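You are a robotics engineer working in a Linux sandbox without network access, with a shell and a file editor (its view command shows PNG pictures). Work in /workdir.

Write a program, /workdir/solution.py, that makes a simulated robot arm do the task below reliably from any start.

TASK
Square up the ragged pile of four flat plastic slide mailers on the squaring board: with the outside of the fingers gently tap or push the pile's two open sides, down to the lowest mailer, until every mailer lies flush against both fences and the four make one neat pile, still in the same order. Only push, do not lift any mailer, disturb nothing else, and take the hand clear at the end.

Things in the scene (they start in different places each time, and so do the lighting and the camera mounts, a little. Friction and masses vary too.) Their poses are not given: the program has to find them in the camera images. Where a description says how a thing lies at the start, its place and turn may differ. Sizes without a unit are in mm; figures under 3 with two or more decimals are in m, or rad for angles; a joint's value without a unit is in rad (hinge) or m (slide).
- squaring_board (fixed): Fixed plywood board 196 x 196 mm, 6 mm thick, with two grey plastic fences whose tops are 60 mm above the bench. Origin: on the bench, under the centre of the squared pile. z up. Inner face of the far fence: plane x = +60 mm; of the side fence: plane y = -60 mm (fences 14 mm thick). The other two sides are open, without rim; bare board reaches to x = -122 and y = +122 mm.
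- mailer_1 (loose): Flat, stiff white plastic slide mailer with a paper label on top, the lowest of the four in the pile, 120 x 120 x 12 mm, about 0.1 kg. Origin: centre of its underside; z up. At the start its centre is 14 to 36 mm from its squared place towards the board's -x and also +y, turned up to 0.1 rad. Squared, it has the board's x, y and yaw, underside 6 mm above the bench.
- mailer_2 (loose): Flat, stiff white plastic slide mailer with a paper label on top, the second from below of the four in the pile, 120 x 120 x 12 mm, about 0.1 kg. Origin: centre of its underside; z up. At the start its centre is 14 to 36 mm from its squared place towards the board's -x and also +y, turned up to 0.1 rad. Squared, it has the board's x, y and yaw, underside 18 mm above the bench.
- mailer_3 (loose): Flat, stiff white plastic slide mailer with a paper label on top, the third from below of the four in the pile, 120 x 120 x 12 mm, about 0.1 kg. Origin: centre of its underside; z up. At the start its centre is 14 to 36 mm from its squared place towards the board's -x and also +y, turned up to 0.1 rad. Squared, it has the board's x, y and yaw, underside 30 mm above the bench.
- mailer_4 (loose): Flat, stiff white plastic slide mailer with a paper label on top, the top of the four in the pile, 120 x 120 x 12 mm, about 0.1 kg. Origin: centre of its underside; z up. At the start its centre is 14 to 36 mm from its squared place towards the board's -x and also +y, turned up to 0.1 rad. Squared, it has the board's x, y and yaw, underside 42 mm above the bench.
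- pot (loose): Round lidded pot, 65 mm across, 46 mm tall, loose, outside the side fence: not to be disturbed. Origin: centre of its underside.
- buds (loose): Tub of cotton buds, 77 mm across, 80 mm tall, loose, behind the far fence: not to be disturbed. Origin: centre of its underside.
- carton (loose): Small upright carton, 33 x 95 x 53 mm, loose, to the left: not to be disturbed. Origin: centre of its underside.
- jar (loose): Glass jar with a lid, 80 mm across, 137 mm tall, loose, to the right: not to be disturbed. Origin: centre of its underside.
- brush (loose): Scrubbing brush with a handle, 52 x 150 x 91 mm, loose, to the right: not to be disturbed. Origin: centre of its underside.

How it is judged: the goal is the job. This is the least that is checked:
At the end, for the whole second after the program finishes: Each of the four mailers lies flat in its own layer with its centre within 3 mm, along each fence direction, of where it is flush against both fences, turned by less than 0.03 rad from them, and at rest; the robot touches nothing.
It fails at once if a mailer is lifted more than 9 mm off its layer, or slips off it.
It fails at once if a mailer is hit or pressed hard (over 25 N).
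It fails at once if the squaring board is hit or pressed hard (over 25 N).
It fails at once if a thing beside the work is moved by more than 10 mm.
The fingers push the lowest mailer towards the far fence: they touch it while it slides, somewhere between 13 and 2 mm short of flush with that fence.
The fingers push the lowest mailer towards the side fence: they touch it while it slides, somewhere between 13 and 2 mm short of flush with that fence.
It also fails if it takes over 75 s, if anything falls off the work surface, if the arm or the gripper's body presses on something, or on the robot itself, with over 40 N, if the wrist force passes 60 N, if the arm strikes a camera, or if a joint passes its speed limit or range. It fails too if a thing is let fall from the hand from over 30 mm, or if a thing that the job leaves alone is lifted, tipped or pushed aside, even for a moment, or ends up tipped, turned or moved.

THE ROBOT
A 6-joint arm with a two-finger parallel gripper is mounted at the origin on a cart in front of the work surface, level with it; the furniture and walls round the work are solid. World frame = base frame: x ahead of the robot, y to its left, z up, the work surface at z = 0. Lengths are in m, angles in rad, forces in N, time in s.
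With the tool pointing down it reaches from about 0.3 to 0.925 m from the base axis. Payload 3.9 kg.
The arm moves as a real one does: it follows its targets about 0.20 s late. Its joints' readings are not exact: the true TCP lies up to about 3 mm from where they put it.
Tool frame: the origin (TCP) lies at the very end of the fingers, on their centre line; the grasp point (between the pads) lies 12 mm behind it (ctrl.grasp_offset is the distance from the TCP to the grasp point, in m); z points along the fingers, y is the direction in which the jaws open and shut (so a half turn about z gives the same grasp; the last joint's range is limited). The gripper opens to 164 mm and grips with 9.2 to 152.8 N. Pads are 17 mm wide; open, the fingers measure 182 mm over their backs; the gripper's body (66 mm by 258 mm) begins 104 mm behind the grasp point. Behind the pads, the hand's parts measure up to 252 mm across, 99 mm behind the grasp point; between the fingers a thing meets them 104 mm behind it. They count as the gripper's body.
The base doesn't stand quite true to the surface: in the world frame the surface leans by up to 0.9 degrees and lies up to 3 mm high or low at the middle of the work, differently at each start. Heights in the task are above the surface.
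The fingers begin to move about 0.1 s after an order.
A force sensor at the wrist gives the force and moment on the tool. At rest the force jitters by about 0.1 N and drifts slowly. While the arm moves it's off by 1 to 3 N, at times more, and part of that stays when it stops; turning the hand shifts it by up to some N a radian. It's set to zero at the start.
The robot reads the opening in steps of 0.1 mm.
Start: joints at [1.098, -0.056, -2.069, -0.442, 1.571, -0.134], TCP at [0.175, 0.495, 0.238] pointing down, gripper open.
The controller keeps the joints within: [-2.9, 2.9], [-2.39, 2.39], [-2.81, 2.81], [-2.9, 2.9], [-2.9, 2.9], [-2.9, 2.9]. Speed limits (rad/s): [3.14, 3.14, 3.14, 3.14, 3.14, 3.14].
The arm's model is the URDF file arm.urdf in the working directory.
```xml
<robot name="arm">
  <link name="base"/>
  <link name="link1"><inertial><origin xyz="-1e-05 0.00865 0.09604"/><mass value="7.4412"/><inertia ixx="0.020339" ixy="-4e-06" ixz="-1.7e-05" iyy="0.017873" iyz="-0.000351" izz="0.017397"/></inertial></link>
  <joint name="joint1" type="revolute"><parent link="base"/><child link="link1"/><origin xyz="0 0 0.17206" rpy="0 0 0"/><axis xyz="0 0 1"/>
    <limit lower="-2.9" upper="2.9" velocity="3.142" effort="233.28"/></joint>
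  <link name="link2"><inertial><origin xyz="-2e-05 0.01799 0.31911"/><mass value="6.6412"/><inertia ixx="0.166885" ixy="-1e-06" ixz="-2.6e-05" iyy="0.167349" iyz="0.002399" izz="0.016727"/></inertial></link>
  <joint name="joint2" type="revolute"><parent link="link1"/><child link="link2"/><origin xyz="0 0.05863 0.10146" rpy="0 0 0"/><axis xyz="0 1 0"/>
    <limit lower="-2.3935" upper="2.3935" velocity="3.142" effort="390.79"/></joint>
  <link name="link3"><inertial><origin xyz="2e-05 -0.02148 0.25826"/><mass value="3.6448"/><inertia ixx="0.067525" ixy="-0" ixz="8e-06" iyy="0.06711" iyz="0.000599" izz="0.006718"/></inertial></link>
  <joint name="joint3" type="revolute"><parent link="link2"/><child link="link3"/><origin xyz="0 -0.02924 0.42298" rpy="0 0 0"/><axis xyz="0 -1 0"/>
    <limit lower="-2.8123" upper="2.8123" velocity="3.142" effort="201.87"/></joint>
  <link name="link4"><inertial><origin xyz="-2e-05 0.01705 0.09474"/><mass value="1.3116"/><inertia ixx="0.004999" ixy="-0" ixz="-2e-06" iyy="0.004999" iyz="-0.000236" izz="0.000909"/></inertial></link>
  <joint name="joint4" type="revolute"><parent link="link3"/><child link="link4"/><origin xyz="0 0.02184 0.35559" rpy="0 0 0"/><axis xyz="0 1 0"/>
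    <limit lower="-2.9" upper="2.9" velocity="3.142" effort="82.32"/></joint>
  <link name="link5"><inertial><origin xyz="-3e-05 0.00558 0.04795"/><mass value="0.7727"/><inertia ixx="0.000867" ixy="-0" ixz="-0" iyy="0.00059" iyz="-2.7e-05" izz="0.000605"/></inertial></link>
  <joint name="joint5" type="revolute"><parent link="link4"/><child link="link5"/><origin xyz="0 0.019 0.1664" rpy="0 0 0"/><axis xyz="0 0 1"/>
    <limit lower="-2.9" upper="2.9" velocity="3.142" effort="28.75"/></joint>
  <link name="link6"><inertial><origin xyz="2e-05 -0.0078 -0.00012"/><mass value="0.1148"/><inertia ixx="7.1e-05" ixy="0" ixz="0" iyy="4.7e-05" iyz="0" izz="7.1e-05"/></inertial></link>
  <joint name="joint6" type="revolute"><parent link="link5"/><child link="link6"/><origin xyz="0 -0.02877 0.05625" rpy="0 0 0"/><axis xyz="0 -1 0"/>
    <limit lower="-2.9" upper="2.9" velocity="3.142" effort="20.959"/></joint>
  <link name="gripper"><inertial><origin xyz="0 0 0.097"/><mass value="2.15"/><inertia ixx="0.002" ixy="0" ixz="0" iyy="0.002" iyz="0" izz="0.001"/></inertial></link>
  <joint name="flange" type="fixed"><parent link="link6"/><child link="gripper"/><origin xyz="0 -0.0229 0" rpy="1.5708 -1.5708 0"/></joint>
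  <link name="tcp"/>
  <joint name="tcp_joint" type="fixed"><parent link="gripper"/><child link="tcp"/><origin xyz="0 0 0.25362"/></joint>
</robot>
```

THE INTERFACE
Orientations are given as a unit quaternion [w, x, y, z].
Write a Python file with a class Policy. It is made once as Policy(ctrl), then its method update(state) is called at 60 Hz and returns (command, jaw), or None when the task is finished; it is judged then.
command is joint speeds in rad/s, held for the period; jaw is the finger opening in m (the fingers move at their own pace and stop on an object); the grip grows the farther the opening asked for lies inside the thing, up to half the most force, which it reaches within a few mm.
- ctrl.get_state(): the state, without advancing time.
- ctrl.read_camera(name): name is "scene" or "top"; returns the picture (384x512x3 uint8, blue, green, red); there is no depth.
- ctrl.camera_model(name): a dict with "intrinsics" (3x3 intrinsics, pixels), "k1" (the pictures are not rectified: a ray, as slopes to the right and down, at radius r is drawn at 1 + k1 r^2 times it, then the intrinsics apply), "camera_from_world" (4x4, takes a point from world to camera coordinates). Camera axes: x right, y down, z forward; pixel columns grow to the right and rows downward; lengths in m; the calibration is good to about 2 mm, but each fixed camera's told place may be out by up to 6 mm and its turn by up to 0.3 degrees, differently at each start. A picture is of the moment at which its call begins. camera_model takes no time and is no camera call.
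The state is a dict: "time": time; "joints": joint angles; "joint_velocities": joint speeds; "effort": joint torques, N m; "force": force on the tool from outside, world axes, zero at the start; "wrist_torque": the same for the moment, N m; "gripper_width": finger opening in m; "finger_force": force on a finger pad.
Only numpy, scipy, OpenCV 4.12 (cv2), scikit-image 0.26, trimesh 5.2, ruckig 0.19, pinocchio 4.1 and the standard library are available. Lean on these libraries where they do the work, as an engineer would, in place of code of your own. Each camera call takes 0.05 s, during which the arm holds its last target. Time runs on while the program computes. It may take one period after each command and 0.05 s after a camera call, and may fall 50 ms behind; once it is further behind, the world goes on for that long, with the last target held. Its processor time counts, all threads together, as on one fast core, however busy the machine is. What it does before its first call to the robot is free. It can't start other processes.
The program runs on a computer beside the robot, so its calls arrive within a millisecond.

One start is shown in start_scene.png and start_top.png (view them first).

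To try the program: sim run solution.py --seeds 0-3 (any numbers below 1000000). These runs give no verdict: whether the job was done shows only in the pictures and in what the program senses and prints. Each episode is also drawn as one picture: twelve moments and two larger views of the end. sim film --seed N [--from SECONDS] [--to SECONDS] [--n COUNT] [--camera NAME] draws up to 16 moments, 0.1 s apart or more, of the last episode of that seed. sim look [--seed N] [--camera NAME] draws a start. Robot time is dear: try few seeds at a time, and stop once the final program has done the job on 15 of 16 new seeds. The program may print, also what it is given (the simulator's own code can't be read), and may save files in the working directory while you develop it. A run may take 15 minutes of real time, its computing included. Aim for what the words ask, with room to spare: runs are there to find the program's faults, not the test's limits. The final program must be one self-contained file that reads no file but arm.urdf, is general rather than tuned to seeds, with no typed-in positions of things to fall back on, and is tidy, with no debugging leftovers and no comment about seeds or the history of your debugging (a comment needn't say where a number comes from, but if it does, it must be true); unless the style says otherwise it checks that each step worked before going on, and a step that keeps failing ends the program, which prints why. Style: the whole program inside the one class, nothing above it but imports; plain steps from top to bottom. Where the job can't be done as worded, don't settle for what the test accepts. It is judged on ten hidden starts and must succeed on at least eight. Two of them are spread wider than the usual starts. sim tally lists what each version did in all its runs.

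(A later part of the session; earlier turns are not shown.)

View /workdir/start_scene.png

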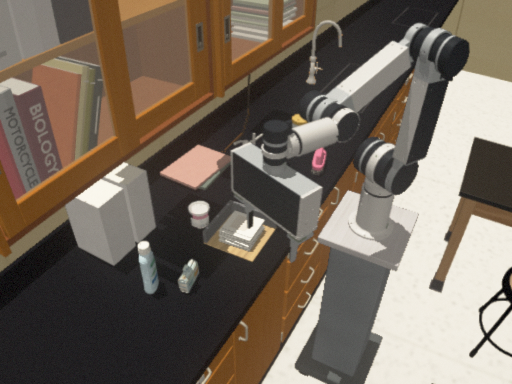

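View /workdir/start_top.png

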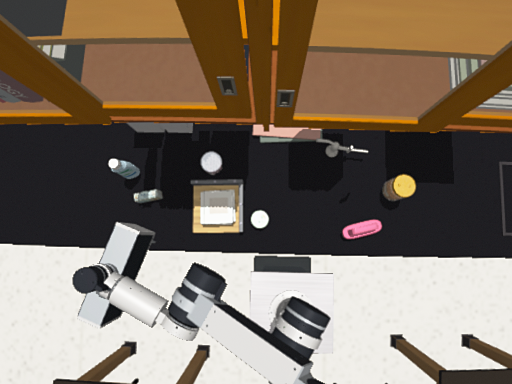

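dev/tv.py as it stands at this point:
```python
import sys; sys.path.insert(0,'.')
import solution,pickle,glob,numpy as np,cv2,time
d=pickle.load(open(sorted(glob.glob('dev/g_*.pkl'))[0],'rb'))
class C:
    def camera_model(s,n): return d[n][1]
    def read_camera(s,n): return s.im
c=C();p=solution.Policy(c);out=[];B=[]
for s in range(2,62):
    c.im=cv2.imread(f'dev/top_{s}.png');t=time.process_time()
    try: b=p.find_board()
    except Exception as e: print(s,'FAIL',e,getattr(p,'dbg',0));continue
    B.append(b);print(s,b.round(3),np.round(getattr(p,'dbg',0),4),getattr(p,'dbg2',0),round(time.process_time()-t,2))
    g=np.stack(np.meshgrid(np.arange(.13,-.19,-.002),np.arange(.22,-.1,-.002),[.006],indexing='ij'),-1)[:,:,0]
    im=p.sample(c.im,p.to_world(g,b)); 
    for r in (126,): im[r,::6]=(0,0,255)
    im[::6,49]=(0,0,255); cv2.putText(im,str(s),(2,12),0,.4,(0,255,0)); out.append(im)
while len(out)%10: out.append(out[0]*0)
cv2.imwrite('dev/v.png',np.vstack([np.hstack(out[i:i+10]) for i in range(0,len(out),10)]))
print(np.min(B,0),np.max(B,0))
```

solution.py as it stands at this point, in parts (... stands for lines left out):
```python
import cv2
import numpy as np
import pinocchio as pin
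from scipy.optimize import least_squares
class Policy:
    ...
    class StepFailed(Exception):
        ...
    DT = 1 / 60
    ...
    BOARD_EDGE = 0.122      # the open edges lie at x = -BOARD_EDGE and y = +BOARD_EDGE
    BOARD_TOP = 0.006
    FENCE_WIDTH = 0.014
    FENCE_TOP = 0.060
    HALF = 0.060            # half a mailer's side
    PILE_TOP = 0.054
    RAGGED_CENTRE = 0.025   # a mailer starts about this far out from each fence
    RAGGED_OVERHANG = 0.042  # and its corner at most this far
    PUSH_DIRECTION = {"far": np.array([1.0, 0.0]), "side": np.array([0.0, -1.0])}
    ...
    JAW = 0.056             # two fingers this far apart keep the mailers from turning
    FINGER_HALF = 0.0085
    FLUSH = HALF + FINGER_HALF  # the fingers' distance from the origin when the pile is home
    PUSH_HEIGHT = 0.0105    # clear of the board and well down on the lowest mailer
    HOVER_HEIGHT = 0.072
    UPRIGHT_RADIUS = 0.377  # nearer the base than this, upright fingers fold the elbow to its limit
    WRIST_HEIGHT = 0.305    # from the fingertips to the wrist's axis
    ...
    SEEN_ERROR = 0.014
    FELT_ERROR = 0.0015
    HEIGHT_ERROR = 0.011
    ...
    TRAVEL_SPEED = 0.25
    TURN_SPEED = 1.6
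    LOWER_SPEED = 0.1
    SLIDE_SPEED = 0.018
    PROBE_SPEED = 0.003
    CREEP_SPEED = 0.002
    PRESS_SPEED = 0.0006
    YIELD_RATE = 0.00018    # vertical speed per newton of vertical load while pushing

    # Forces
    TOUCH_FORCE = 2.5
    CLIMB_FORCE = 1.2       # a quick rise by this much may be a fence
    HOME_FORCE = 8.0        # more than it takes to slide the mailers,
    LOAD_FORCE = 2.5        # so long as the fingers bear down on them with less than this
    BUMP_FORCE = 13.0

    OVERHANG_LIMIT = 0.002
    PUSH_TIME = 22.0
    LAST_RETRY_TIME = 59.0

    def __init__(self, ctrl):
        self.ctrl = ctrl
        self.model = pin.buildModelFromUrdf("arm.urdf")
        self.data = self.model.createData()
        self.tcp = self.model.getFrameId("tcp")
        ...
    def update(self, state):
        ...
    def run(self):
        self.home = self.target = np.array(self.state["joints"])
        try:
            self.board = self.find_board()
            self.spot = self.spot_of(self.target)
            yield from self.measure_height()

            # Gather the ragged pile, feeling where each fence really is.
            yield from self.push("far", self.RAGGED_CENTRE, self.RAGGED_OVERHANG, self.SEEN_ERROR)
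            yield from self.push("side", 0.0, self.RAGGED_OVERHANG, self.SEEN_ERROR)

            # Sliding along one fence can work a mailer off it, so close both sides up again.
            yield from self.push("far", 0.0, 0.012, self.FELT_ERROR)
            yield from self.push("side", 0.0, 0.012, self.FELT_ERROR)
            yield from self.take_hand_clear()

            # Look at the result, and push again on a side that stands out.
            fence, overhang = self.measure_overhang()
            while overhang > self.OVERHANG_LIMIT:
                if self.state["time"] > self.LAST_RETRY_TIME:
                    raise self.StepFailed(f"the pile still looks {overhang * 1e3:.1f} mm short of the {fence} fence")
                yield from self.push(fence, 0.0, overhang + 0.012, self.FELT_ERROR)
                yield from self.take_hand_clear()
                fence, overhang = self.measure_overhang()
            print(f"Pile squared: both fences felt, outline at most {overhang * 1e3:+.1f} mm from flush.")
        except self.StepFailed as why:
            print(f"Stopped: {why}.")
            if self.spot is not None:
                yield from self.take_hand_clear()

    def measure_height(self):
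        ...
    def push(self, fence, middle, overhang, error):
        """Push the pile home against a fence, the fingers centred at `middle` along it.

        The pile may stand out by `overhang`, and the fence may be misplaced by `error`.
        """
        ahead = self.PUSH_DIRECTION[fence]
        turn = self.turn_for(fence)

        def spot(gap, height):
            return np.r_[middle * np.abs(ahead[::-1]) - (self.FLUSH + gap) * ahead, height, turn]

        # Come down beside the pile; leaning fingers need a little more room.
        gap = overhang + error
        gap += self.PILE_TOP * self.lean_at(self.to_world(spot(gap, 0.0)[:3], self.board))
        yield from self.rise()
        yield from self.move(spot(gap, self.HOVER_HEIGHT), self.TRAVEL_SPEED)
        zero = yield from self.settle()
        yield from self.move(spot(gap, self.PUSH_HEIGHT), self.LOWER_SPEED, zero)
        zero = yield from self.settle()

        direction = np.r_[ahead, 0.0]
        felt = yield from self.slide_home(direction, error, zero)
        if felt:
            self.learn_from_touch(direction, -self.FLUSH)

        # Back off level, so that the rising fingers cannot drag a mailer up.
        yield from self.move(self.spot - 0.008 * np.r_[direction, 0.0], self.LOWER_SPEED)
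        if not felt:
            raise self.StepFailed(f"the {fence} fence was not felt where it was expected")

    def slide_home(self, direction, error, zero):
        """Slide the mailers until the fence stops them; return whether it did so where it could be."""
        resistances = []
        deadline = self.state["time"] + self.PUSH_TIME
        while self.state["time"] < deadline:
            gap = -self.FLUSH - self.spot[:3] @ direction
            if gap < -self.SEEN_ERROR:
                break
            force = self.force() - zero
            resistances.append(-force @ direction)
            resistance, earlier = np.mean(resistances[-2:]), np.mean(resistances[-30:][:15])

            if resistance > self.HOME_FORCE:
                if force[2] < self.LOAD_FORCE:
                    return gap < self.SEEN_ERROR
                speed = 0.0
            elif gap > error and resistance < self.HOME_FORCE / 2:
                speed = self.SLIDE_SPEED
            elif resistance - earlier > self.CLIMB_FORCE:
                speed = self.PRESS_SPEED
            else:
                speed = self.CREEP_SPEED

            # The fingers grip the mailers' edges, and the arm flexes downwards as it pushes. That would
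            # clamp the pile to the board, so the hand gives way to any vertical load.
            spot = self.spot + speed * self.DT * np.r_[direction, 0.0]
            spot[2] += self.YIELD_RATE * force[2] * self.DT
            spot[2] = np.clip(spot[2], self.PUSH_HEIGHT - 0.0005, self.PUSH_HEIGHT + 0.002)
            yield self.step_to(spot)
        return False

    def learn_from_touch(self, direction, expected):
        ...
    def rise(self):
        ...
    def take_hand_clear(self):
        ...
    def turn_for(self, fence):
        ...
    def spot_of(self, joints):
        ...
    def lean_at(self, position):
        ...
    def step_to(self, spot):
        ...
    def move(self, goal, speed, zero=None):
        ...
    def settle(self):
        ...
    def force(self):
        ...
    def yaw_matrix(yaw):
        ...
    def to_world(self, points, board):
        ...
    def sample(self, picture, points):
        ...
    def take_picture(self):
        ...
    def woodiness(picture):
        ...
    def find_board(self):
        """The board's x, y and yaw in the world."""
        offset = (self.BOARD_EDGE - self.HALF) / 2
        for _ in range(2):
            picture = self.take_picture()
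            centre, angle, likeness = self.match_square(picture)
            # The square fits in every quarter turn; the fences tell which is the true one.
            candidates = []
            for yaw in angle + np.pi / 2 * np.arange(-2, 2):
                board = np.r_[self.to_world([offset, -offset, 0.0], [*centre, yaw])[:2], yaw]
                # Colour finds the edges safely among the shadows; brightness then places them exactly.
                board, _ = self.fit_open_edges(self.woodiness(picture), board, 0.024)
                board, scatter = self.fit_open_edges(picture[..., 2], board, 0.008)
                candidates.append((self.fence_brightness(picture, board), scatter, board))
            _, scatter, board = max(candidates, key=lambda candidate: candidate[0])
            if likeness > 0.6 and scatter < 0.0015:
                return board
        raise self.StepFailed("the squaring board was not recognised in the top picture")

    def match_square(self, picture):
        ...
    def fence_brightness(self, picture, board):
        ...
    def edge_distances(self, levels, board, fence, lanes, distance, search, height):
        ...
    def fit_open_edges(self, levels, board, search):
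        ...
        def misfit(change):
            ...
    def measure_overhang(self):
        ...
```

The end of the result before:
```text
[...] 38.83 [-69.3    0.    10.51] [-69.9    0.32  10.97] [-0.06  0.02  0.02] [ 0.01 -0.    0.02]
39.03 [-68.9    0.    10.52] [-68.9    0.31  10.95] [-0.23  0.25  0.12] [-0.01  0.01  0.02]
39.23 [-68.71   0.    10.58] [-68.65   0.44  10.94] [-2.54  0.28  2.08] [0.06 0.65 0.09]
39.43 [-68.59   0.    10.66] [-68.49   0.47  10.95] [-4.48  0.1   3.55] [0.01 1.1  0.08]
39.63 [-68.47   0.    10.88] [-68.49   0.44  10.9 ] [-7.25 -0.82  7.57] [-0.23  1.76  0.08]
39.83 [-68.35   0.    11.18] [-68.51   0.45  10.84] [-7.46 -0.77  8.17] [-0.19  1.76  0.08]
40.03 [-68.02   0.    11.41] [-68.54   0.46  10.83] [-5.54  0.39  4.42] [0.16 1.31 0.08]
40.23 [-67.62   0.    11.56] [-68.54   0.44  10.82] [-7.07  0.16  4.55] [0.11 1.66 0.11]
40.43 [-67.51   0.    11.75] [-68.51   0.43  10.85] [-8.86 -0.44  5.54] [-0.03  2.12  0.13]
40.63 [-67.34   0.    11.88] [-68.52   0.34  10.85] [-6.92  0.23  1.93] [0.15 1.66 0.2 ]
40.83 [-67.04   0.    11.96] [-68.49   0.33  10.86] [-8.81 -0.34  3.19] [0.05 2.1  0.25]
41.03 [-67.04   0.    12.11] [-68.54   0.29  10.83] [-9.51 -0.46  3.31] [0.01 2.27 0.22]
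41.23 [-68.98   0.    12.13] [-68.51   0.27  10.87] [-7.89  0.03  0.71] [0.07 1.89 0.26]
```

```bash
cd /workdir; python dev/tv.py > dev/a.txt; python - <<'E'
s=open('solution.py').read()
a=s.index("        direction = np.r_[ahead, 0.0]\n"); b=s.index("    def slide_home")
s=s[:a]+'''        direction = np.r_[ahead, 0.0]
        for _ in range(2):
            felt = yield from self.slide_home(direction, error, zero)
            if felt:
                self.learn_from_touch(direction, -self.FLUSH)
            # Back off sideways first, so that the rising fingers cannot drag a mailer up.
            yield from self.move(spot(self.gap(direction) + 0.008, self.PUSH_HEIGHT), self.LOWER_SPEED)
            if felt:
                return
        raise self.StepFailed(f"the {fence} fence was not felt where it was expected")

    def gap(self, direction):
        """How far the fingers' target is short of where the pile should be home."""
        return -self.FLUSH - self.spot[:3] @ direction

'''+s[b:]
s=s.replace("gap = -self.FLUSH - self.spot[:3] @ direction\n            if","gap = self.gap(direction)\n            if")
s=s.replace("if force[2] < self.LOAD_FORCE:","if force[2] < self.LOAD_FORCE or self.spot[2] >= highest:")
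s=s.replace("        resistances = []\n","        resistances = []\n        lowest, highest = self.PUSH_HEIGHT - 0.0005, self.PUSH_HEIGHT + 0.0025\n")
s=s.replace('''            spot[2] += self.YIELD_RATE * force[2] * self.DT
            spot[2] = np.clip(spot[2], self.PUSH_HEIGHT - 0.0005, self.PUSH_HEIGHT + 0.002)
''','''            spot[2] = np.clip(spot[2] + self.YIELD_RATE * force[2] * self.DT, lowest, highest)
''')
s=s.replace("BUMP_FORCE = 13.0","BUMP_FORCE = 8.0        # met on the way down, this is an obstacle").replace("OVERHANG_LIMIT = 0.002","OVERHANG_LIMIT = 0.0025").replace("LAST_RETRY_TIME = 59.0","LAST_RETRY_TIME = 58.0  # later than this, another push would overrun the time allowed")
s=s.replace("    OVERHANG_LIMIT","    # Checks\n    OVERHANG_LIMIT")
s=s.replace("# Colour finds the edges safely among the shadows; brightness then places them exactly.","# The colour ratio finds the edges among the shadows; the plain difference places them finely.").replace("self.fit_open_edges(picture[..., 2], board","self.fit_open_edges(picture[..., 2] - picture[..., 0] / 2, board")
open('solution.py','w').write(s)
E
python dev/tv.py > dev/b.txt; python - <<'E'
import re,numpy as np
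r=lambda f:np.array([[float(x) for x in re.search(r'\[(.*?)\]',l).group(1).split()] for l in open(f).readlines()[:60]])
d=r('dev/b.txt')-r('dev/a.txt');print(d.mean(0),np.abs(d).max(0))
E
cat solution.py
```

```text
[-1.83333333e-04  5.00000000e-05 -6.66666667e-05] [0.001 0.001 0.002]
import cv2
import numpy as np
import pinocchio as pin
from scipy.optimize import least_squares


class Policy:
    """Squares the pile of mailers against the two fences.

    The top camera finds the board, a light touch gives its height, and the pile is pushed
    home from each open side until the wrist feels the fence. The pushing faces are the
    fingers' narrow outer edges: unlike their tapered backs they are straight over the whole
    height of the pile, so they bring all four mailers to one plane.

    A "spot" is (x, y, z, turn) of the fingertips in the board's frame. Units: m, rad, N, s.
    """

    class StepFailed(Exception):
        """A step did not work; the message says why."""

    DT = 1 / 60

    # The board and the pile, in the board's frame
    BOARD_EDGE = 0.122      # the open edges lie at x = -BOARD_EDGE and y = +BOARD_EDGE
    BOARD_TOP = 0.006
    FENCE_WIDTH = 0.014
    FENCE_TOP = 0.060
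    HALF = 0.060            # half a mailer's side
    PILE_TOP = 0.054
    RAGGED_CENTRE = 0.025   # a mailer starts about this far out from each fence
    RAGGED_OVERHANG = 0.042  # and its corner at most this far
    PUSH_DIRECTION = {"far": np.array([1.0, 0.0]), "side": np.array([0.0, -1.0])}

    # The hand
    JAW = 0.056             # two fingers this far apart keep the mailers from turning
    FINGER_HALF = 0.0085
    FLUSH = HALF + FINGER_HALF  # the fingers' distance from the origin when the pile is home
    PUSH_HEIGHT = 0.0105    # clear of the board and well down on the lowest mailer
    HOVER_HEIGHT = 0.072
    UPRIGHT_RADIUS = 0.377  # nearer the base than this, upright fingers fold the elbow to its limit
    WRIST_HEIGHT = 0.305    # from the fingertips to the wrist's axis

    # How far the board may be from where it is thought to be
    SEEN_ERROR = 0.014
    FELT_ERROR = 0.0015
    HEIGHT_ERROR = 0.011

    # Speeds. The arm is stiff and follows late, so it has to meet anything solid at a crawl.
    TRAVEL_SPEED = 0.25
    TURN_SPEED = 1.6
    LOWER_SPEED = 0.1
    SLIDE_SPEED = 0.018
    PROBE_SPEED = 0.003
    CREEP_SPEED = 0.002
    PRESS_SPEED = 0.0006
    YIELD_RATE = 0.00018    # vertical speed per newton of vertical load while pushing

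    # Forces
    TOUCH_FORCE = 2.5
    CLIMB_FORCE = 1.2       # a quick rise by this much may be a fence
    HOME_FORCE = 8.0        # more than it takes to slide the mailers,
    LOAD_FORCE = 2.5        # so long as the fingers bear down on them with less than this
    BUMP_FORCE = 8.0        # met on the way down, this is an obstacle

    # Checks
    OVERHANG_LIMIT = 0.0025
    PUSH_TIME = 22.0
    LAST_RETRY_TIME = 58.0  # later than this, another push would overrun the time allowed

    def __init__(self, ctrl):
        self.ctrl = ctrl
        self.model = pin.buildModelFromUrdf("arm.urdf")
        self.data = self.model.createData()
        self.tcp = self.model.getFrameId("tcp")
        self.camera = ctrl.camera_model("top")
        self.state = None
        self.home = None            # the joints at the start, clear of the work and of the camera's view
        self.target = None          # the joint target that the commanded speeds add up to
        self.spot = None            # the spot that belongs to that target
        self.board = None           # x, y, yaw of the board in the world, as the camera sees it
        self.shift = np.zeros(3)    # what touch adds to that, in the board's frame
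        self.job = self.run()

    def update(self, state):
        self.state = state
        speeds = next(self.job, None)
        return None if speeds is None else (speeds, self.JAW)

    # ------------------------------------------------------------------ the job

    def run(self):
        self.home = self.target = np.array(self.state["joints"])
        try:
            self.board = self.find_board()
            self.spot = self.spot_of(self.target)
            yield from self.measure_height()

            # Gather the ragged pile, feeling where each fence really is.
            yield from self.push("far", self.RAGGED_CENTRE, self.RAGGED_OVERHANG, self.SEEN_ERROR)
            yield from self.push("side", 0.0, self.RAGGED_OVERHANG, self.SEEN_ERROR)

            # Sliding along one fence can work a mailer off it, so close both sides up again.
            yield from self.push("far", 0.0, 0.012, self.FELT_ERROR)
            yield from self.push("side", 0.0, 0.012, self.FELT_ERROR)
            yield from self.take_hand_clear()

            # Look at the result, and push again on a side that stands out.
            fence, overhang = self.measure_overhang()
            while overhang > self.OVERHANG_LIMIT:
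                if self.state["time"] > self.LAST_RETRY_TIME:
                    raise self.StepFailed(f"the pile still looks {overhang * 1e3:.1f} mm short of the {fence} fence")
                yield from self.push(fence, 0.0, overhang + 0.012, self.FELT_ERROR)
                yield from self.take_hand_clear()
                fence, overhang = self.measure_overhang()
            print(f"Pile squared: both fences felt, outline at most {overhang * 1e3:+.1f} mm from flush.")
        except self.StepFailed as why:
            print(f"Stopped: {why}.")
            if self.spot is not None:
                yield from self.take_hand_clear()

    def measure_height(self):
        """Touch the pile's top lightly, where all four mailers lie beneath the fingers."""
        x, y, turn = -0.040, 0.020, self.turn_for("far")
        yield from self.move([x, y, self.spot[2], turn], self.TRAVEL_SPEED)
        yield from self.move([x, y, self.PILE_TOP + self.HEIGHT_ERROR, turn], self.TRAVEL_SPEED)
        zero = yield from self.settle()
        while self.force()[2] - zero[2] < self.TOUCH_FORCE:
            if self.spot[2] < self.PILE_TOP - self.HEIGHT_ERROR - 0.002:
                raise self.StepFailed("the top of the pile was not felt where the camera put it")
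            yield self.step_to(self.spot - [0.0, 0.0, self.PROBE_SPEED * self.DT, 0.0])
        self.learn_from_touch(np.array([0.0, 0.0, 1.0]), self.PILE_TOP)

    def push(self, fence, middle, overhang, error):
        """Push the pile home against a fence, the fingers centred at `middle` along it.

        The pile may stand out by `overhang`, and the fence may be misplaced by `error`.
        """
        ahead = self.PUSH_DIRECTION[fence]
        turn = self.turn_for(fence)

        def spot(gap, height):
            return np.r_[middle * np.abs(ahead[::-1]) - (self.FLUSH + gap) * ahead, height, turn]

        # Come down beside the pile; leaning fingers need a little more room.
        gap = overhang + error
        gap += self.PILE_TOP * self.lean_at(self.to_world(spot(gap, 0.0)[:3], self.board))
        yield from self.rise()
        yield from self.move(spot(gap, self.HOVER_HEIGHT), self.TRAVEL_SPEED)
        zero = yield from self.settle()
        yield from self.move(spot(gap, self.PUSH_HEIGHT), self.LOWER_SPEED, zero)
        zero = yield from self.settle()

        direction = np.r_[ahead, 0.0]
        for _ in range(2):
            felt = yield from self.slide_home(direction, error, zero)
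            if felt:
                self.learn_from_touch(direction, -self.FLUSH)
            # Back off sideways first, so that the rising fingers cannot drag a mailer up.
            yield from self.move(spot(self.gap(direction) + 0.008, self.PUSH_HEIGHT), self.LOWER_SPEED)
            if felt:
                return
        raise self.StepFailed(f"the {fence} fence was not felt where it was expected")

    def gap(self, direction):
        """How far the fingers' target is short of where the pile should be home."""
        return -self.FLUSH - self.spot[:3] @ direction

    def slide_home(self, direction, error, zero):
        """Slide the mailers until the fence stops them; return whether it did so where it could be."""
        resistances = []
        lowest, highest = self.PUSH_HEIGHT - 0.0005, self.PUSH_HEIGHT + 0.0025
        deadline = self.state["time"] + self.PUSH_TIME
        while self.state["time"] < deadline:
            gap = self.gap(direction)
            if gap < -self.SEEN_ERROR:
                break
            force = self.force() - zero
            resistances.append(-force @ direction)
            resistance, earlier = np.mean(resistances[-2:]), np.mean(resistances[-30:][:15])

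            if resistance > self.HOME_FORCE:
                if force[2] < self.LOAD_FORCE or self.spot[2] >= highest:
                    return gap < self.SEEN_ERROR
                speed = 0.0
            elif gap > error and resistance < self.HOME_FORCE / 2:
                speed = self.SLIDE_SPEED
            elif resistance - earlier > self.CLIMB_FORCE:
                speed = self.PRESS_SPEED
            else:
                speed = self.CREEP_SPEED

            # The fingers grip the mailers' edges, and the arm flexes downwards as it pushes. That would
            # clamp the pile to the board, so the hand gives way to any vertical load.
            spot = self.spot + speed * self.DT * np.r_[direction, 0.0]
            spot[2] = np.clip(spot[2] + self.YIELD_RATE * force[2] * self.DT, lowest, highest)
            yield self.step_to(spot)
        return False

    def learn_from_touch(self, direction, expected):
        """Shift the board's frame so that the fingers, now in contact, are `expected` along `direction`."""
        change = (self.spot_of(self.state["joints"])[:3] @ direction - expected) * direction
        self.shift += change
        self.spot[:3] -= change

    def rise(self):
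        height = max(self.spot[2], self.HOVER_HEIGHT)
        yield from self.move([*self.spot[:2], height, self.spot[3]], self.TRAVEL_SPEED)

    def take_hand_clear(self):
        yield from self.rise()
        yield from self.move(self.spot_of(self.home), self.TRAVEL_SPEED)
        yield from self.settle()

    # ------------------------------------------------------------------ moving

    def turn_for(self, fence):
        """The hand's turn that faces the finger edges to a fence, nearest mid-range of the last joint."""
        ahead = self.PUSH_DIRECTION[fence]
        facing = np.arctan2(ahead[1], ahead[0])
        centred = self.spot[3] + self.target[5] + np.arctan2(self.board[1], self.board[0]) - self.target[0]
        return facing + np.pi * np.round((centred - facing) / np.pi)

    def spot_of(self, joints):
        pin.framesForwardKinematics(self.model, self.data, joints)
        pose = self.data.oMf[self.tcp]
        position = self.yaw_matrix(self.board[2]).T @ (pose.translation - [*self.board[:2], 0.0]) - self.shift
        return np.r_[position, np.arctan2(pose.rotation[1, 0], pose.rotation[0, 0]) - self.board[2]]

    def lean_at(self, position):
        """How far the hand leans towards the far fence to reach a place near the base; zero further out."""
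        blend = 0.003
        shortfall = blend * np.logaddexp(0.0, (self.UPRIGHT_RADIUS - np.hypot(*position[:2])) / blend)
        outward = max(0.5, np.cos(np.arctan2(position[1], position[0]) - self.board[2]))
        return shortfall / (self.WRIST_HEIGHT * outward)

    def step_to(self, spot):
        """The joint speeds that bring the target to a nearby spot in one period, fingers down."""
        position = self.to_world(spot[:3] + self.shift, self.board)
        leaning = pin.rpy.rpyToMatrix(0.0, self.lean_at(position), self.board[2])
        rotation = leaning @ self.yaw_matrix(spot[3]) @ np.diag([1.0, -1.0, -1.0])
        joints = self.target.copy()
        for _ in range(3):
            jacobian = pin.computeFrameJacobian(self.model, self.data, joints, self.tcp, pin.LOCAL_WORLD_ALIGNED)
            pose = pin.updateFramePlacement(self.model, self.data, self.tcp)
            error = np.r_[position - pose.translation, pin.log3(rotation @ pose.rotation.T)]
            joints += np.linalg.solve(jacobian, error)
        speeds = (joints - self.target) / self.DT
        if np.any(np.abs(joints) > self.model.upperPositionLimit - 0.02) or np.abs(speeds).max() > 2.9:
            raise self.StepFailed("the hand cannot reach the place it is needed at")
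        self.target, self.spot = joints, np.array(spot)
        return speeds

    def move(self, goal, speed, zero=None):
        """Go straight to a spot. Given the force's zero, give up on meeting an obstacle."""
        origin = self.spot.copy()
        way = np.asarray(goal) - origin
        cruise = max(np.linalg.norm(way[:3]) / speed, abs(way[3]) / self.TURN_SPEED)
        if cruise < self.DT:
            return
        # Constant speed, with smooth ramps at both ends.
        profile = np.convolve(np.ones(int(np.ceil(cruise / self.DT))), np.hanning(22))
        for share in np.cumsum(profile) / profile.sum():
            if zero is not None and np.linalg.norm(self.force() - zero) > self.BUMP_FORCE:
                yield from self.move(origin, speed)
                raise self.StepFailed("the fingers met something where the way should be free")
            yield self.step_to(origin + share * way)

    def settle(self):
        """Wait for the arm to catch up; return the force that it reads at rest."""
        readings = []
        for _ in range(24):
            yield np.zeros(6)
            readings.append(self.force())
        return np.mean(readings[-6:], axis=0)

    def force(self):
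        return self.yaw_matrix(self.board[2]).T @ self.state["force"]

    # ------------------------------------------------------------------ seeing

    @staticmethod
    def yaw_matrix(yaw):
        return pin.rpy.rpyToMatrix(0.0, 0.0, float(yaw))

    def to_world(self, points, board):
        return np.asarray(points) @ self.yaw_matrix(board[2]).T + [board[0], board[1], 0.0]

    def sample(self, picture, points):
        """The picture's colours at world points."""
        transform, lens = self.camera["camera_from_world"], self.camera["intrinsics"]
        local = points @ transform[:3, :3].T + transform[:3, 3]
        rays = local[..., :2] / local[..., 2:]
        rays *= 1 + self.camera["k1"] * np.sum(rays ** 2, axis=-1, keepdims=True)
        pixels = (rays @ lens[:2, :2].T + lens[:2, 2]).astype(np.float32)
        return cv2.remap(picture, pixels[..., 0], pixels[..., 1], cv2.INTER_LINEAR, borderMode=cv2.BORDER_REPLICATE)

    def take_picture(self):
        return np.mean([self.ctrl.read_camera("top") for _ in range(3)], axis=0).astype(np.float32)

    @staticmethod
    def woodiness(picture):
        """High on plywood, in light or shade; near zero on the mailers, fences and bench."""
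        blue, red = picture[..., 0], picture[..., 2]
        return (red - blue) / (red + blue + 60)

    def find_board(self):
        """The board's x, y and yaw in the world."""
        offset = (self.BOARD_EDGE - self.HALF) / 2
        for _ in range(2):
            picture = self.take_picture()
            centre, angle, likeness = self.match_square(picture)
            # The square fits in every quarter turn; the fences tell which is the true one.
            candidates = []
            for yaw in angle + np.pi / 2 * np.arange(-2, 2):
                board = np.r_[self.to_world([offset, -offset, 0.0], [*centre, yaw])[:2], yaw]
                # The colour ratio finds the edges among the shadows; the plain difference places them finely.
                board, _ = self.fit_open_edges(self.woodiness(picture), board, 0.024)
                board, scatter = self.fit_open_edges(picture[..., 2] - picture[..., 0] / 2, board, 0.008)
                candidates.append((self.fence_brightness(picture, board), scatter, board))
            _, scatter, board = max(candidates, key=lambda candidate: candidate[0])
            if likeness > 0.6 and scatter < 0.0015:
                return board
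        raise self.StepFailed("the squaring board was not recognised in the top picture")

    def match_square(self, picture):
        """Rough centre, angle and likeness of a white pile on a wooden square on the dark bench."""
        cell = 0.005
        xs, ys = np.arange(0.05, 0.85, cell), np.arange(-0.7, 0.8, cell)
        plan = self.sample(picture, np.stack(np.meshgrid(xs, ys, [self.BOARD_TOP], indexing="ij"), -1)[:, :, 0])
        plan = np.sqrt(plan)
        radius = 27
        grid = np.stack(np.meshgrid(*[np.arange(-radius, radius + 1) * cell] * 2, indexing="ij"), -1)
        best = (None, None, -1.0)
        for yaw in np.radians(np.arange(0, 90, 5)):
            ring = np.abs(grid @ self.yaw_matrix(yaw)[:2, :2]).max(axis=-1)
            template = np.full((*ring.shape, 3), 40, np.float32)
            template[ring < (self.BOARD_EDGE + self.HALF) / 2] = (120, 190, 230)
            template[ring < self.HALF + 0.005] = 240
            _, score, _, (col, row) = cv2.minMaxLoc(cv2.matchTemplate(plan, np.sqrt(template), cv2.TM_CCOEFF_NORMED))
            if score > best[2]:
                best = ((xs[row + radius], ys[col + radius]), yaw, score)
        return best

    def fence_brightness(self, picture, board):
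        """The blue level of the dimmer of the two strips where this pose puts the fence tops."""
        along, depth = np.meshgrid(np.linspace(-0.11, 0.05, 20), self.HALF + np.linspace(0.2, 0.8, 5) * self.FENCE_WIDTH)
        height = np.full_like(along, self.FENCE_TOP)
        strips = np.stack([depth, -along, height], -1), np.stack([along, -depth, height], -1)
        return min(np.median(self.sample(picture, self.to_world(strip, board))[..., 0]) for strip in strips)

    def edge_distances(self, levels, board, fence, lanes, distance, search, height):
        """On the open side opposite a fence, where a grey picture falls off outwards along each lane."""
        ahead = self.PUSH_DIRECTION[fence]
        distances = distance + np.arange(-search, search, 0.0005)
        flat = lanes[:, None, None] * np.abs(ahead[::-1]) - distances[None, :, None] * ahead
        points = np.concatenate([flat, np.full((*flat.shape[:2], 1), height)], axis=-1)
        profiles = self.sample(levels, self.to_world(points, board))
        fall = -np.gradient(cv2.GaussianBlur(profiles, (19, 1), 3, borderType=cv2.BORDER_REPLICATE), axis=1)
        return distances[np.argmax(fall, axis=1)]

    def fit_open_edges(self, levels, board, search):
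        """Refine the pose on the board's two open edges; also return the edge points' scatter."""
        lanes = np.linspace(-0.045, 0.110, 40)
        near = self.edge_distances(levels, board, "far", lanes, self.BOARD_EDGE, search, self.BOARD_TOP)
        left = self.edge_distances(levels, board, "side", -lanes, self.BOARD_EDGE, search, self.BOARD_TOP)

        def misfit(change):
            dx, dy, turn = change
            return np.r_[near - self.BOARD_EDGE + dx - turn * lanes, left - self.BOARD_EDGE - dy + turn * lanes]

        fit = least_squares(misfit, np.zeros(3), loss="soft_l1", f_scale=0.0007, x_scale=[0.001, 0.001, 0.01])
        refined = np.r_[self.to_world([*fit.x[:2], 0.0], board)[:2], board[2] + fit.x[2]]
        return refined, np.median(np.abs(fit.fun))

    def measure_overhang(self):
        """The fence from which the pile's outline stands off furthest, and by how much."""
        wood = self.woodiness(self.take_picture())
        eye = np.linalg.inv(self.camera["camera_from_world"])[:3, 3]
        eye = self.yaw_matrix(self.board[2]).T @ (eye - [*self.board[:2], 0.0])
        lanes = np.linspace(-0.045, 0.045, 24)
        overhangs = {}
        for fence, ahead in self.PUSH_DIRECTION.items():
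            # The outline is the pile's foot on a side that the camera sees, its top edge otherwise.
            height = self.BOARD_TOP if -eye[:2] @ ahead > self.HALF else self.PILE_TOP
            edge = self.edge_distances(-wood, self.board, fence, lanes, self.HALF + 0.018, 0.030, height)
            overhangs[fence] = max(np.median(half) for half in np.split(edge, 2)) - self.HALF
        return max(overhangs.items(), key=lambda item: item[1])
```

```bash
cd /workdir; python - <<'E'
s=open('solution.py').read()
s=s.replace("self.gap(direction)","self.way_left(direction)").replace("def gap(self","def way_left(self")
s=s.replace('''        along, depth = np.meshgrid(np.linspace(-0.11, 0.05, 20), self.HALF + np.linspace(0.2, 0.8, 5) * self.FENCE_WIDTH)
''','''        depths = self.HALF + np.linspace(0.2, 0.8, 5) * self.FENCE_WIDTH
        along, depth = np.meshgrid(np.linspace(-0.11, 0.05, 20), depths)
''')
s=s.replace("    PUSH_TIME = 22.0\n","    PUSH_TIME = 22.0        # a push that takes longer is stuck\n")
s=s.replace("would fold","fold")
open('solution.py','w').write(s)
E
awk 'length>120' solution.py; sim run solution.py --seeds 1000-1003
```

```text
seed 1000: ran (55.75 s, 0.32 s of it while the program computed)
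  peaks (forces smoothed over 0.04 s; joint_speed as a share of its limit): {'wrist_N': 14.32, 'joint_speed': 0.49}
  printed:
    Pile squared: both fences felt, outline at most +2.0 mm from flush.
seed 1001: ran (55.67 s, 0.28 s of it while the program computed)
  peaks (forces smoothed over 0.04 s; joint_speed as a share of its limit): {'wrist_N': 10.74, 'joint_speed': 0.6}
  printed:
    Pile squared: both fences felt, outline at most +0.5 mm from flush.
seed 1002: ran (51.07 s, 0.32 s of it while the program computed)
  peaks (forces smoothed over 0.04 s; joint_speed as a share of its limit): {'wrist_N': 11.99, 'joint_speed': 0.46}
  printed:
    Pile squared: both fences felt, outline at most +0.8 mm from flush.
seed 1003: ran (55.49 s, 0.28 s of it while the program computed)
  peaks (forces smoothed over 0.04 s; joint_speed as a share of its limit): {'wrist_N': 11.91, 'joint_speed': 0.58}
  printed:
    Pile squared: both fences felt, outline at most +0.0 mm from flush.
seed 1000 drawn, picture: /workdir/pics/film_14_1000.png
seed 1001 drawn, picture: /workdir/pics/film_14_1001.png
seed 1002 drawn, picture: /workdir/pics/film_14_1002.png
seed 1003 drawn, picture: /workdir/pics/film_14_1003.png
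4 run
```

```bash
cd /workdir; sim film --seed 1000 --from 52.2 --to 55.7 --n 4 --camera scene; sim film --seed 1000 --from 55.6 --to 55.7 --n 1 --camera top; python -c "
import cv2,glob,os
for f in sorted(glob.glob('pics/*'),key=os.path.getmtime)[-2:]: print(f,cv2.imread(f).shape)"
```

View /workdir/pics/film_14_1000.png

```text
picture: /workdir/pics/part_0_1000.png
picture: /workdir/pics/part_1_1000.png
pics/part_0_1000.png (900, 1200, 3)
pics/part_1_1000.png (450, 1200, 3)
```

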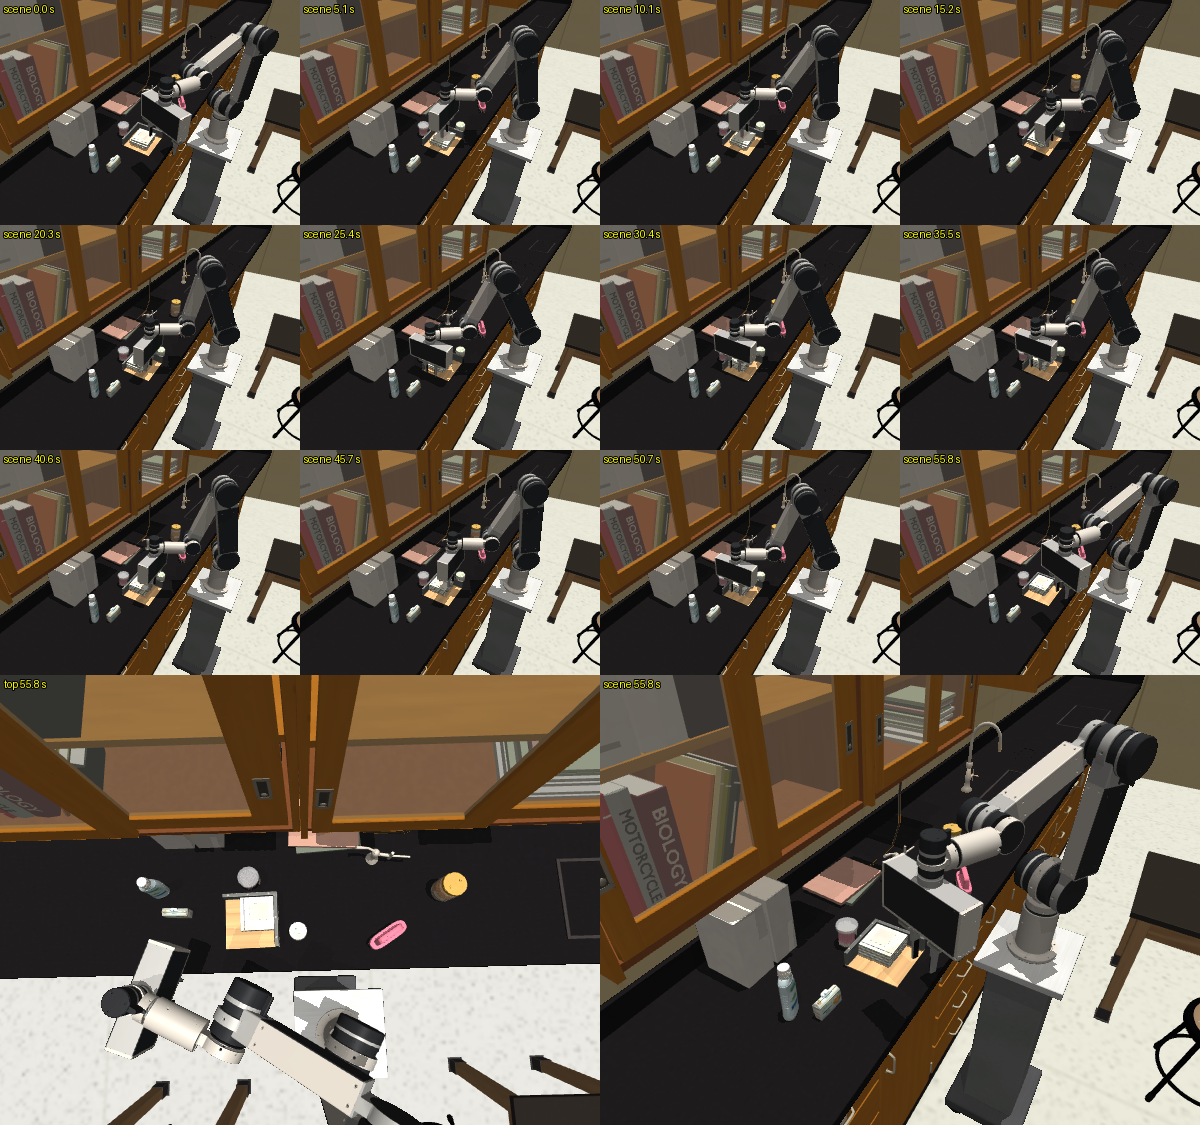

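```bash
cd /workdir; python -c "
import cv2,numpy as np
i=cv2.imread('pics/film_14_1000.png')
cv2.imwrite('dev/v.png',np.hstack([cv2.resize(c,None,fx=8,fy=8,interpolation=cv2.INTER_CUBIC) for c in (i[875:965,210:300],i[905:995,838:928])]))"; sim run solution.py --seeds 1004-1009 | grep -v drawn
```

View /workdir/dev/v.png

```text
seed 1004: ran (54.08 s, 0.36 s of it while the program computed)
  peaks (forces smoothed over 0.04 s; joint_speed as a share of its limit): {'wrist_N': 15.58, 'joint_speed': 0.47}
  printed:
    Pile squared: both fences felt, outline at most +1.5 mm from flush.
seed 1005: ran (57.13 s, 0.33 s of it while the program computed)
  peaks (forces smoothed over 0.04 s; joint_speed as a share of its limit): {'wrist_N': 15.01, 'joint_speed': 0.58}
  printed:
    Pile squared: both fences felt, outline at most +0.3 mm from flush.
seed 1006: ran (57.03 s, 0.39 s of it while the program computed)
  peaks (forces smoothed over 0.04 s; joint_speed as a share of its limit): {'wrist_N': 17.16, 'joint_speed': 0.49}
  printed:
    Pile squared: both fences felt, outline at most +0.5 mm from flush.
seed 1007: ran (55.53 s, 0.38 s of it while the program computed)
  peaks (forces smoothed over 0.04 s; joint_speed as a share of its limit): {'wrist_N': 14.41, 'joint_speed': 0.49}
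  printed:
    Pile squared: both fences felt, outline at most +1.0 mm from flush.
seed 1008: ran (48.74 s, 0.29 s of it while the program computed)
  peaks (forces smoothed over 0.04 s; joint_speed as a share of its limit): {'wrist_N': 16.35, 'joint_speed': 0.57}
  printed:
    Pile squared: both fences felt, outline at most +0.0 mm from flush.
seed 1009: ran (53.0 s, 0.27 s of it while the program computed)
  peaks (forces smoothed over 0.04 s; joint_speed as a share of its limit): {'wrist_N': 12.82, 'joint_speed': 0.48}
  printed:
    Pile squared: both fences felt, outline at most +0.0 mm from flush.
6 run
```

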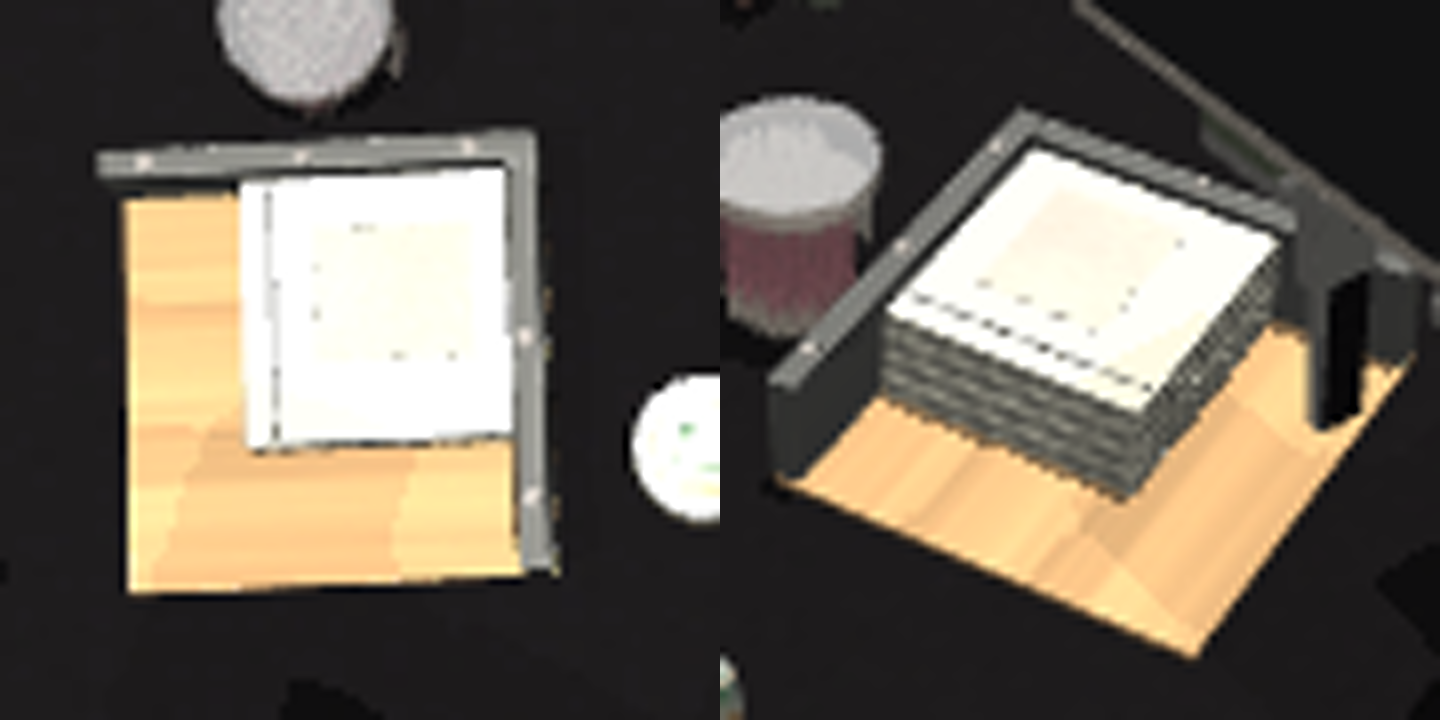

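```bash
cd /workdir; sim run solution.py --seeds 1010-1015 | grep -v drawn; sim tally; python - <<'E'
import cv2,numpy as np,glob
out=[]
for s in range(1000,1016):
    i=cv2.imread(sorted(glob.glob(f'pics/film_*_{s}.png'))[-1]); t=i[675:,:600]
    r=t[170:295,200:400].astype(int); m=((r[...,2]-r[...,0]>40)&(r[...,1]>r[...,0]+25)&(r[...,1]>.68*r[...,2])).astype(np.uint8)
    n,l,st,c=cv2.connectedComponentsWithStats(m);k=1+st[1:,4].argmax();x=200+st[k,0]+st[k,2]//2;y=170+st[k,1]+st[k,3]//2
    o=cv2.resize(t[y-44:y+40,x-42:x+42],None,fx=4.5,fy=4.5,interpolation=cv2.INTER_CUBIC);cv2.putText(o,str(s),(4,18),0,.6,(0,255,0));out.append(o)
cv2.imwrite('dev/v.png',np.vstack([np.hstack(out[i:i+4]) for i in range(0,16,4)]))
E
```

View /workdir/dev/v.png

```text
seed 1010: ran (57.89 s, 0.41 s of it while the program computed)
  peaks (forces smoothed over 0.04 s; joint_speed as a share of its limit): {'wrist_N': 15.14, 'joint_speed': 0.58}
  printed:
    Pile squared: both fences felt, outline at most -0.5 mm from flush.
seed 1011: ran (52.07 s, 0.52 s of it while the program computed)
  peaks (forces smoothed over 0.04 s; joint_speed as a share of its limit): {'wrist_N': 12.02, 'joint_speed': 0.5}
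  printed:
    Pile squared: both fences felt, outline at most -0.5 mm from flush.
seed 1012: ran (49.93 s, 0.45 s of it while the program computed)
  peaks (forces smoothed over 0.04 s; joint_speed as a share of its limit): {'wrist_N': 10.21, 'joint_speed': 0.6}
  printed:
    Pile squared: both fences felt, outline at most -0.5 mm from flush.
seed 1013: ran (58.74 s, 0.29 s of it while the program computed)
  peaks (forces smoothed over 0.04 s; joint_speed as a share of its limit): {'wrist_N': 15.37, 'joint_speed': 0.46}
  printed:
    Pile squared: both fences felt, outline at most +0.0 mm from flush.
seed 1014: ran (57.72 s, 0.45 s of it while the program computed)
  peaks (forces smoothed over 0.04 s; joint_speed as a share of its limit): {'wrist_N': 18.61, 'joint_speed': 0.57}
  printed:
    Pile squared: both fences felt, outline at most +1.0 mm from flush.
seed 1015: ran (62.93 s, 0.28 s of it while the program computed)
  peaks (forces smoothed over 0.04 s; joint_speed as a share of its limit): {'wrist_N': 15.36, 'joint_speed': 0.5}
  printed:
    Pile squared: both fences felt, outline at most +0.0 mm from flush.
6 run
version 1, dev/grab.py: 2 runs, on seeds 0-1; peak wrist force 0 N, highest fall 0 mm, largest shift of a thing to be left alone 0 mm
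version 2, dev/finger.py: 1 runs, on seeds 1; peak wrist force 1 N, highest fall 0 mm, largest shift of a thing to be left alone 0 mm
version 3, dev/w.py: 1 runs, on seeds 3; peak wrist force 21 N, highest fall 0 mm, largest shift of a thing to be left alone 0 mm
version 4, dev/w.py: 4 runs, on seeds 12,14,23,58; peak wrist force 15 N, highest fall 0 mm, largest shift of a thing to be left alone 0 mm
version 5, dev/w.py: 2 runs, on seeds 14,23; peak wrist force 14 N, highest fall 0 mm, largest shift of a thing to be left alone 0 mm
version 6, solution.py as it stands: 16 runs, on seeds 1000-1015; peak wrist force 19 N, highest fall 0 mm, largest shift of a thing to be left alone 0 mm
```

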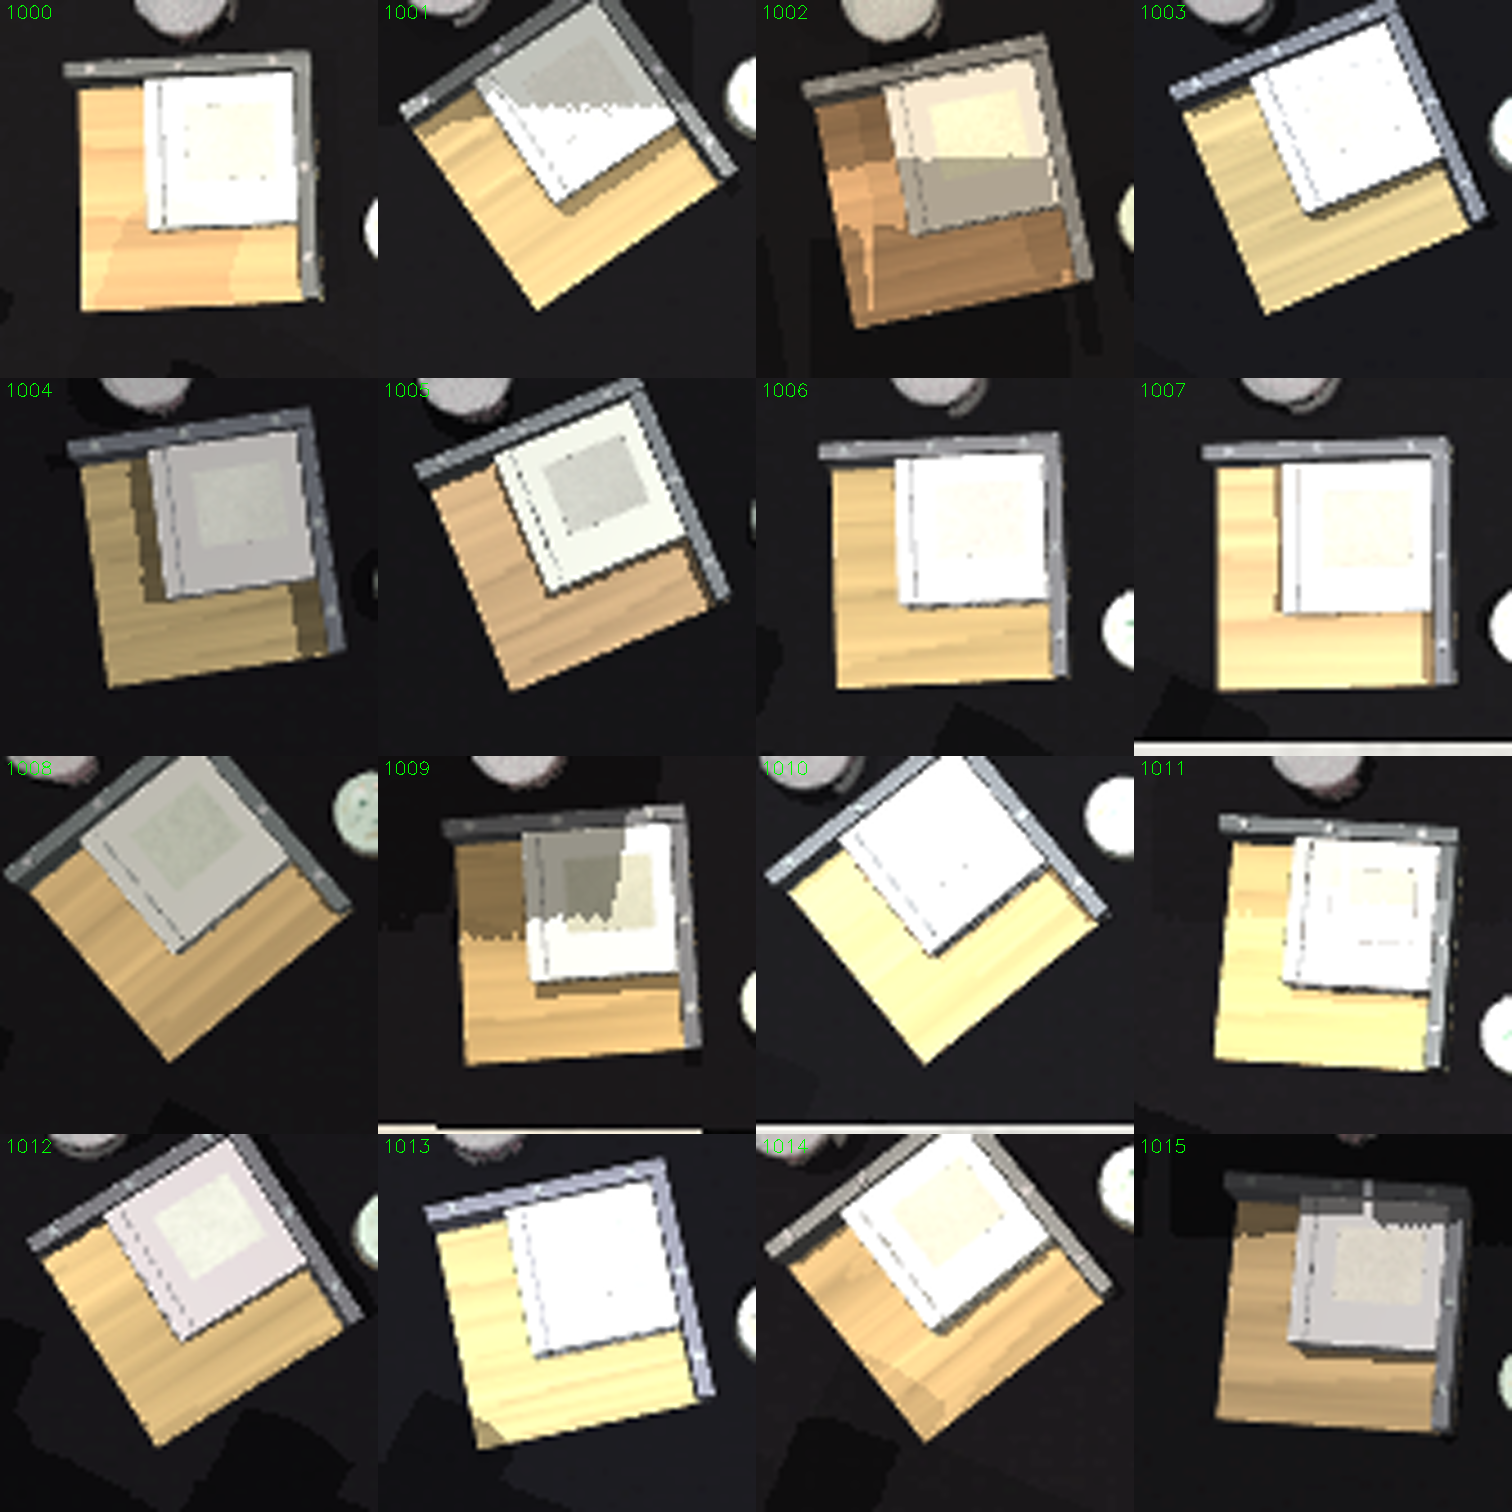

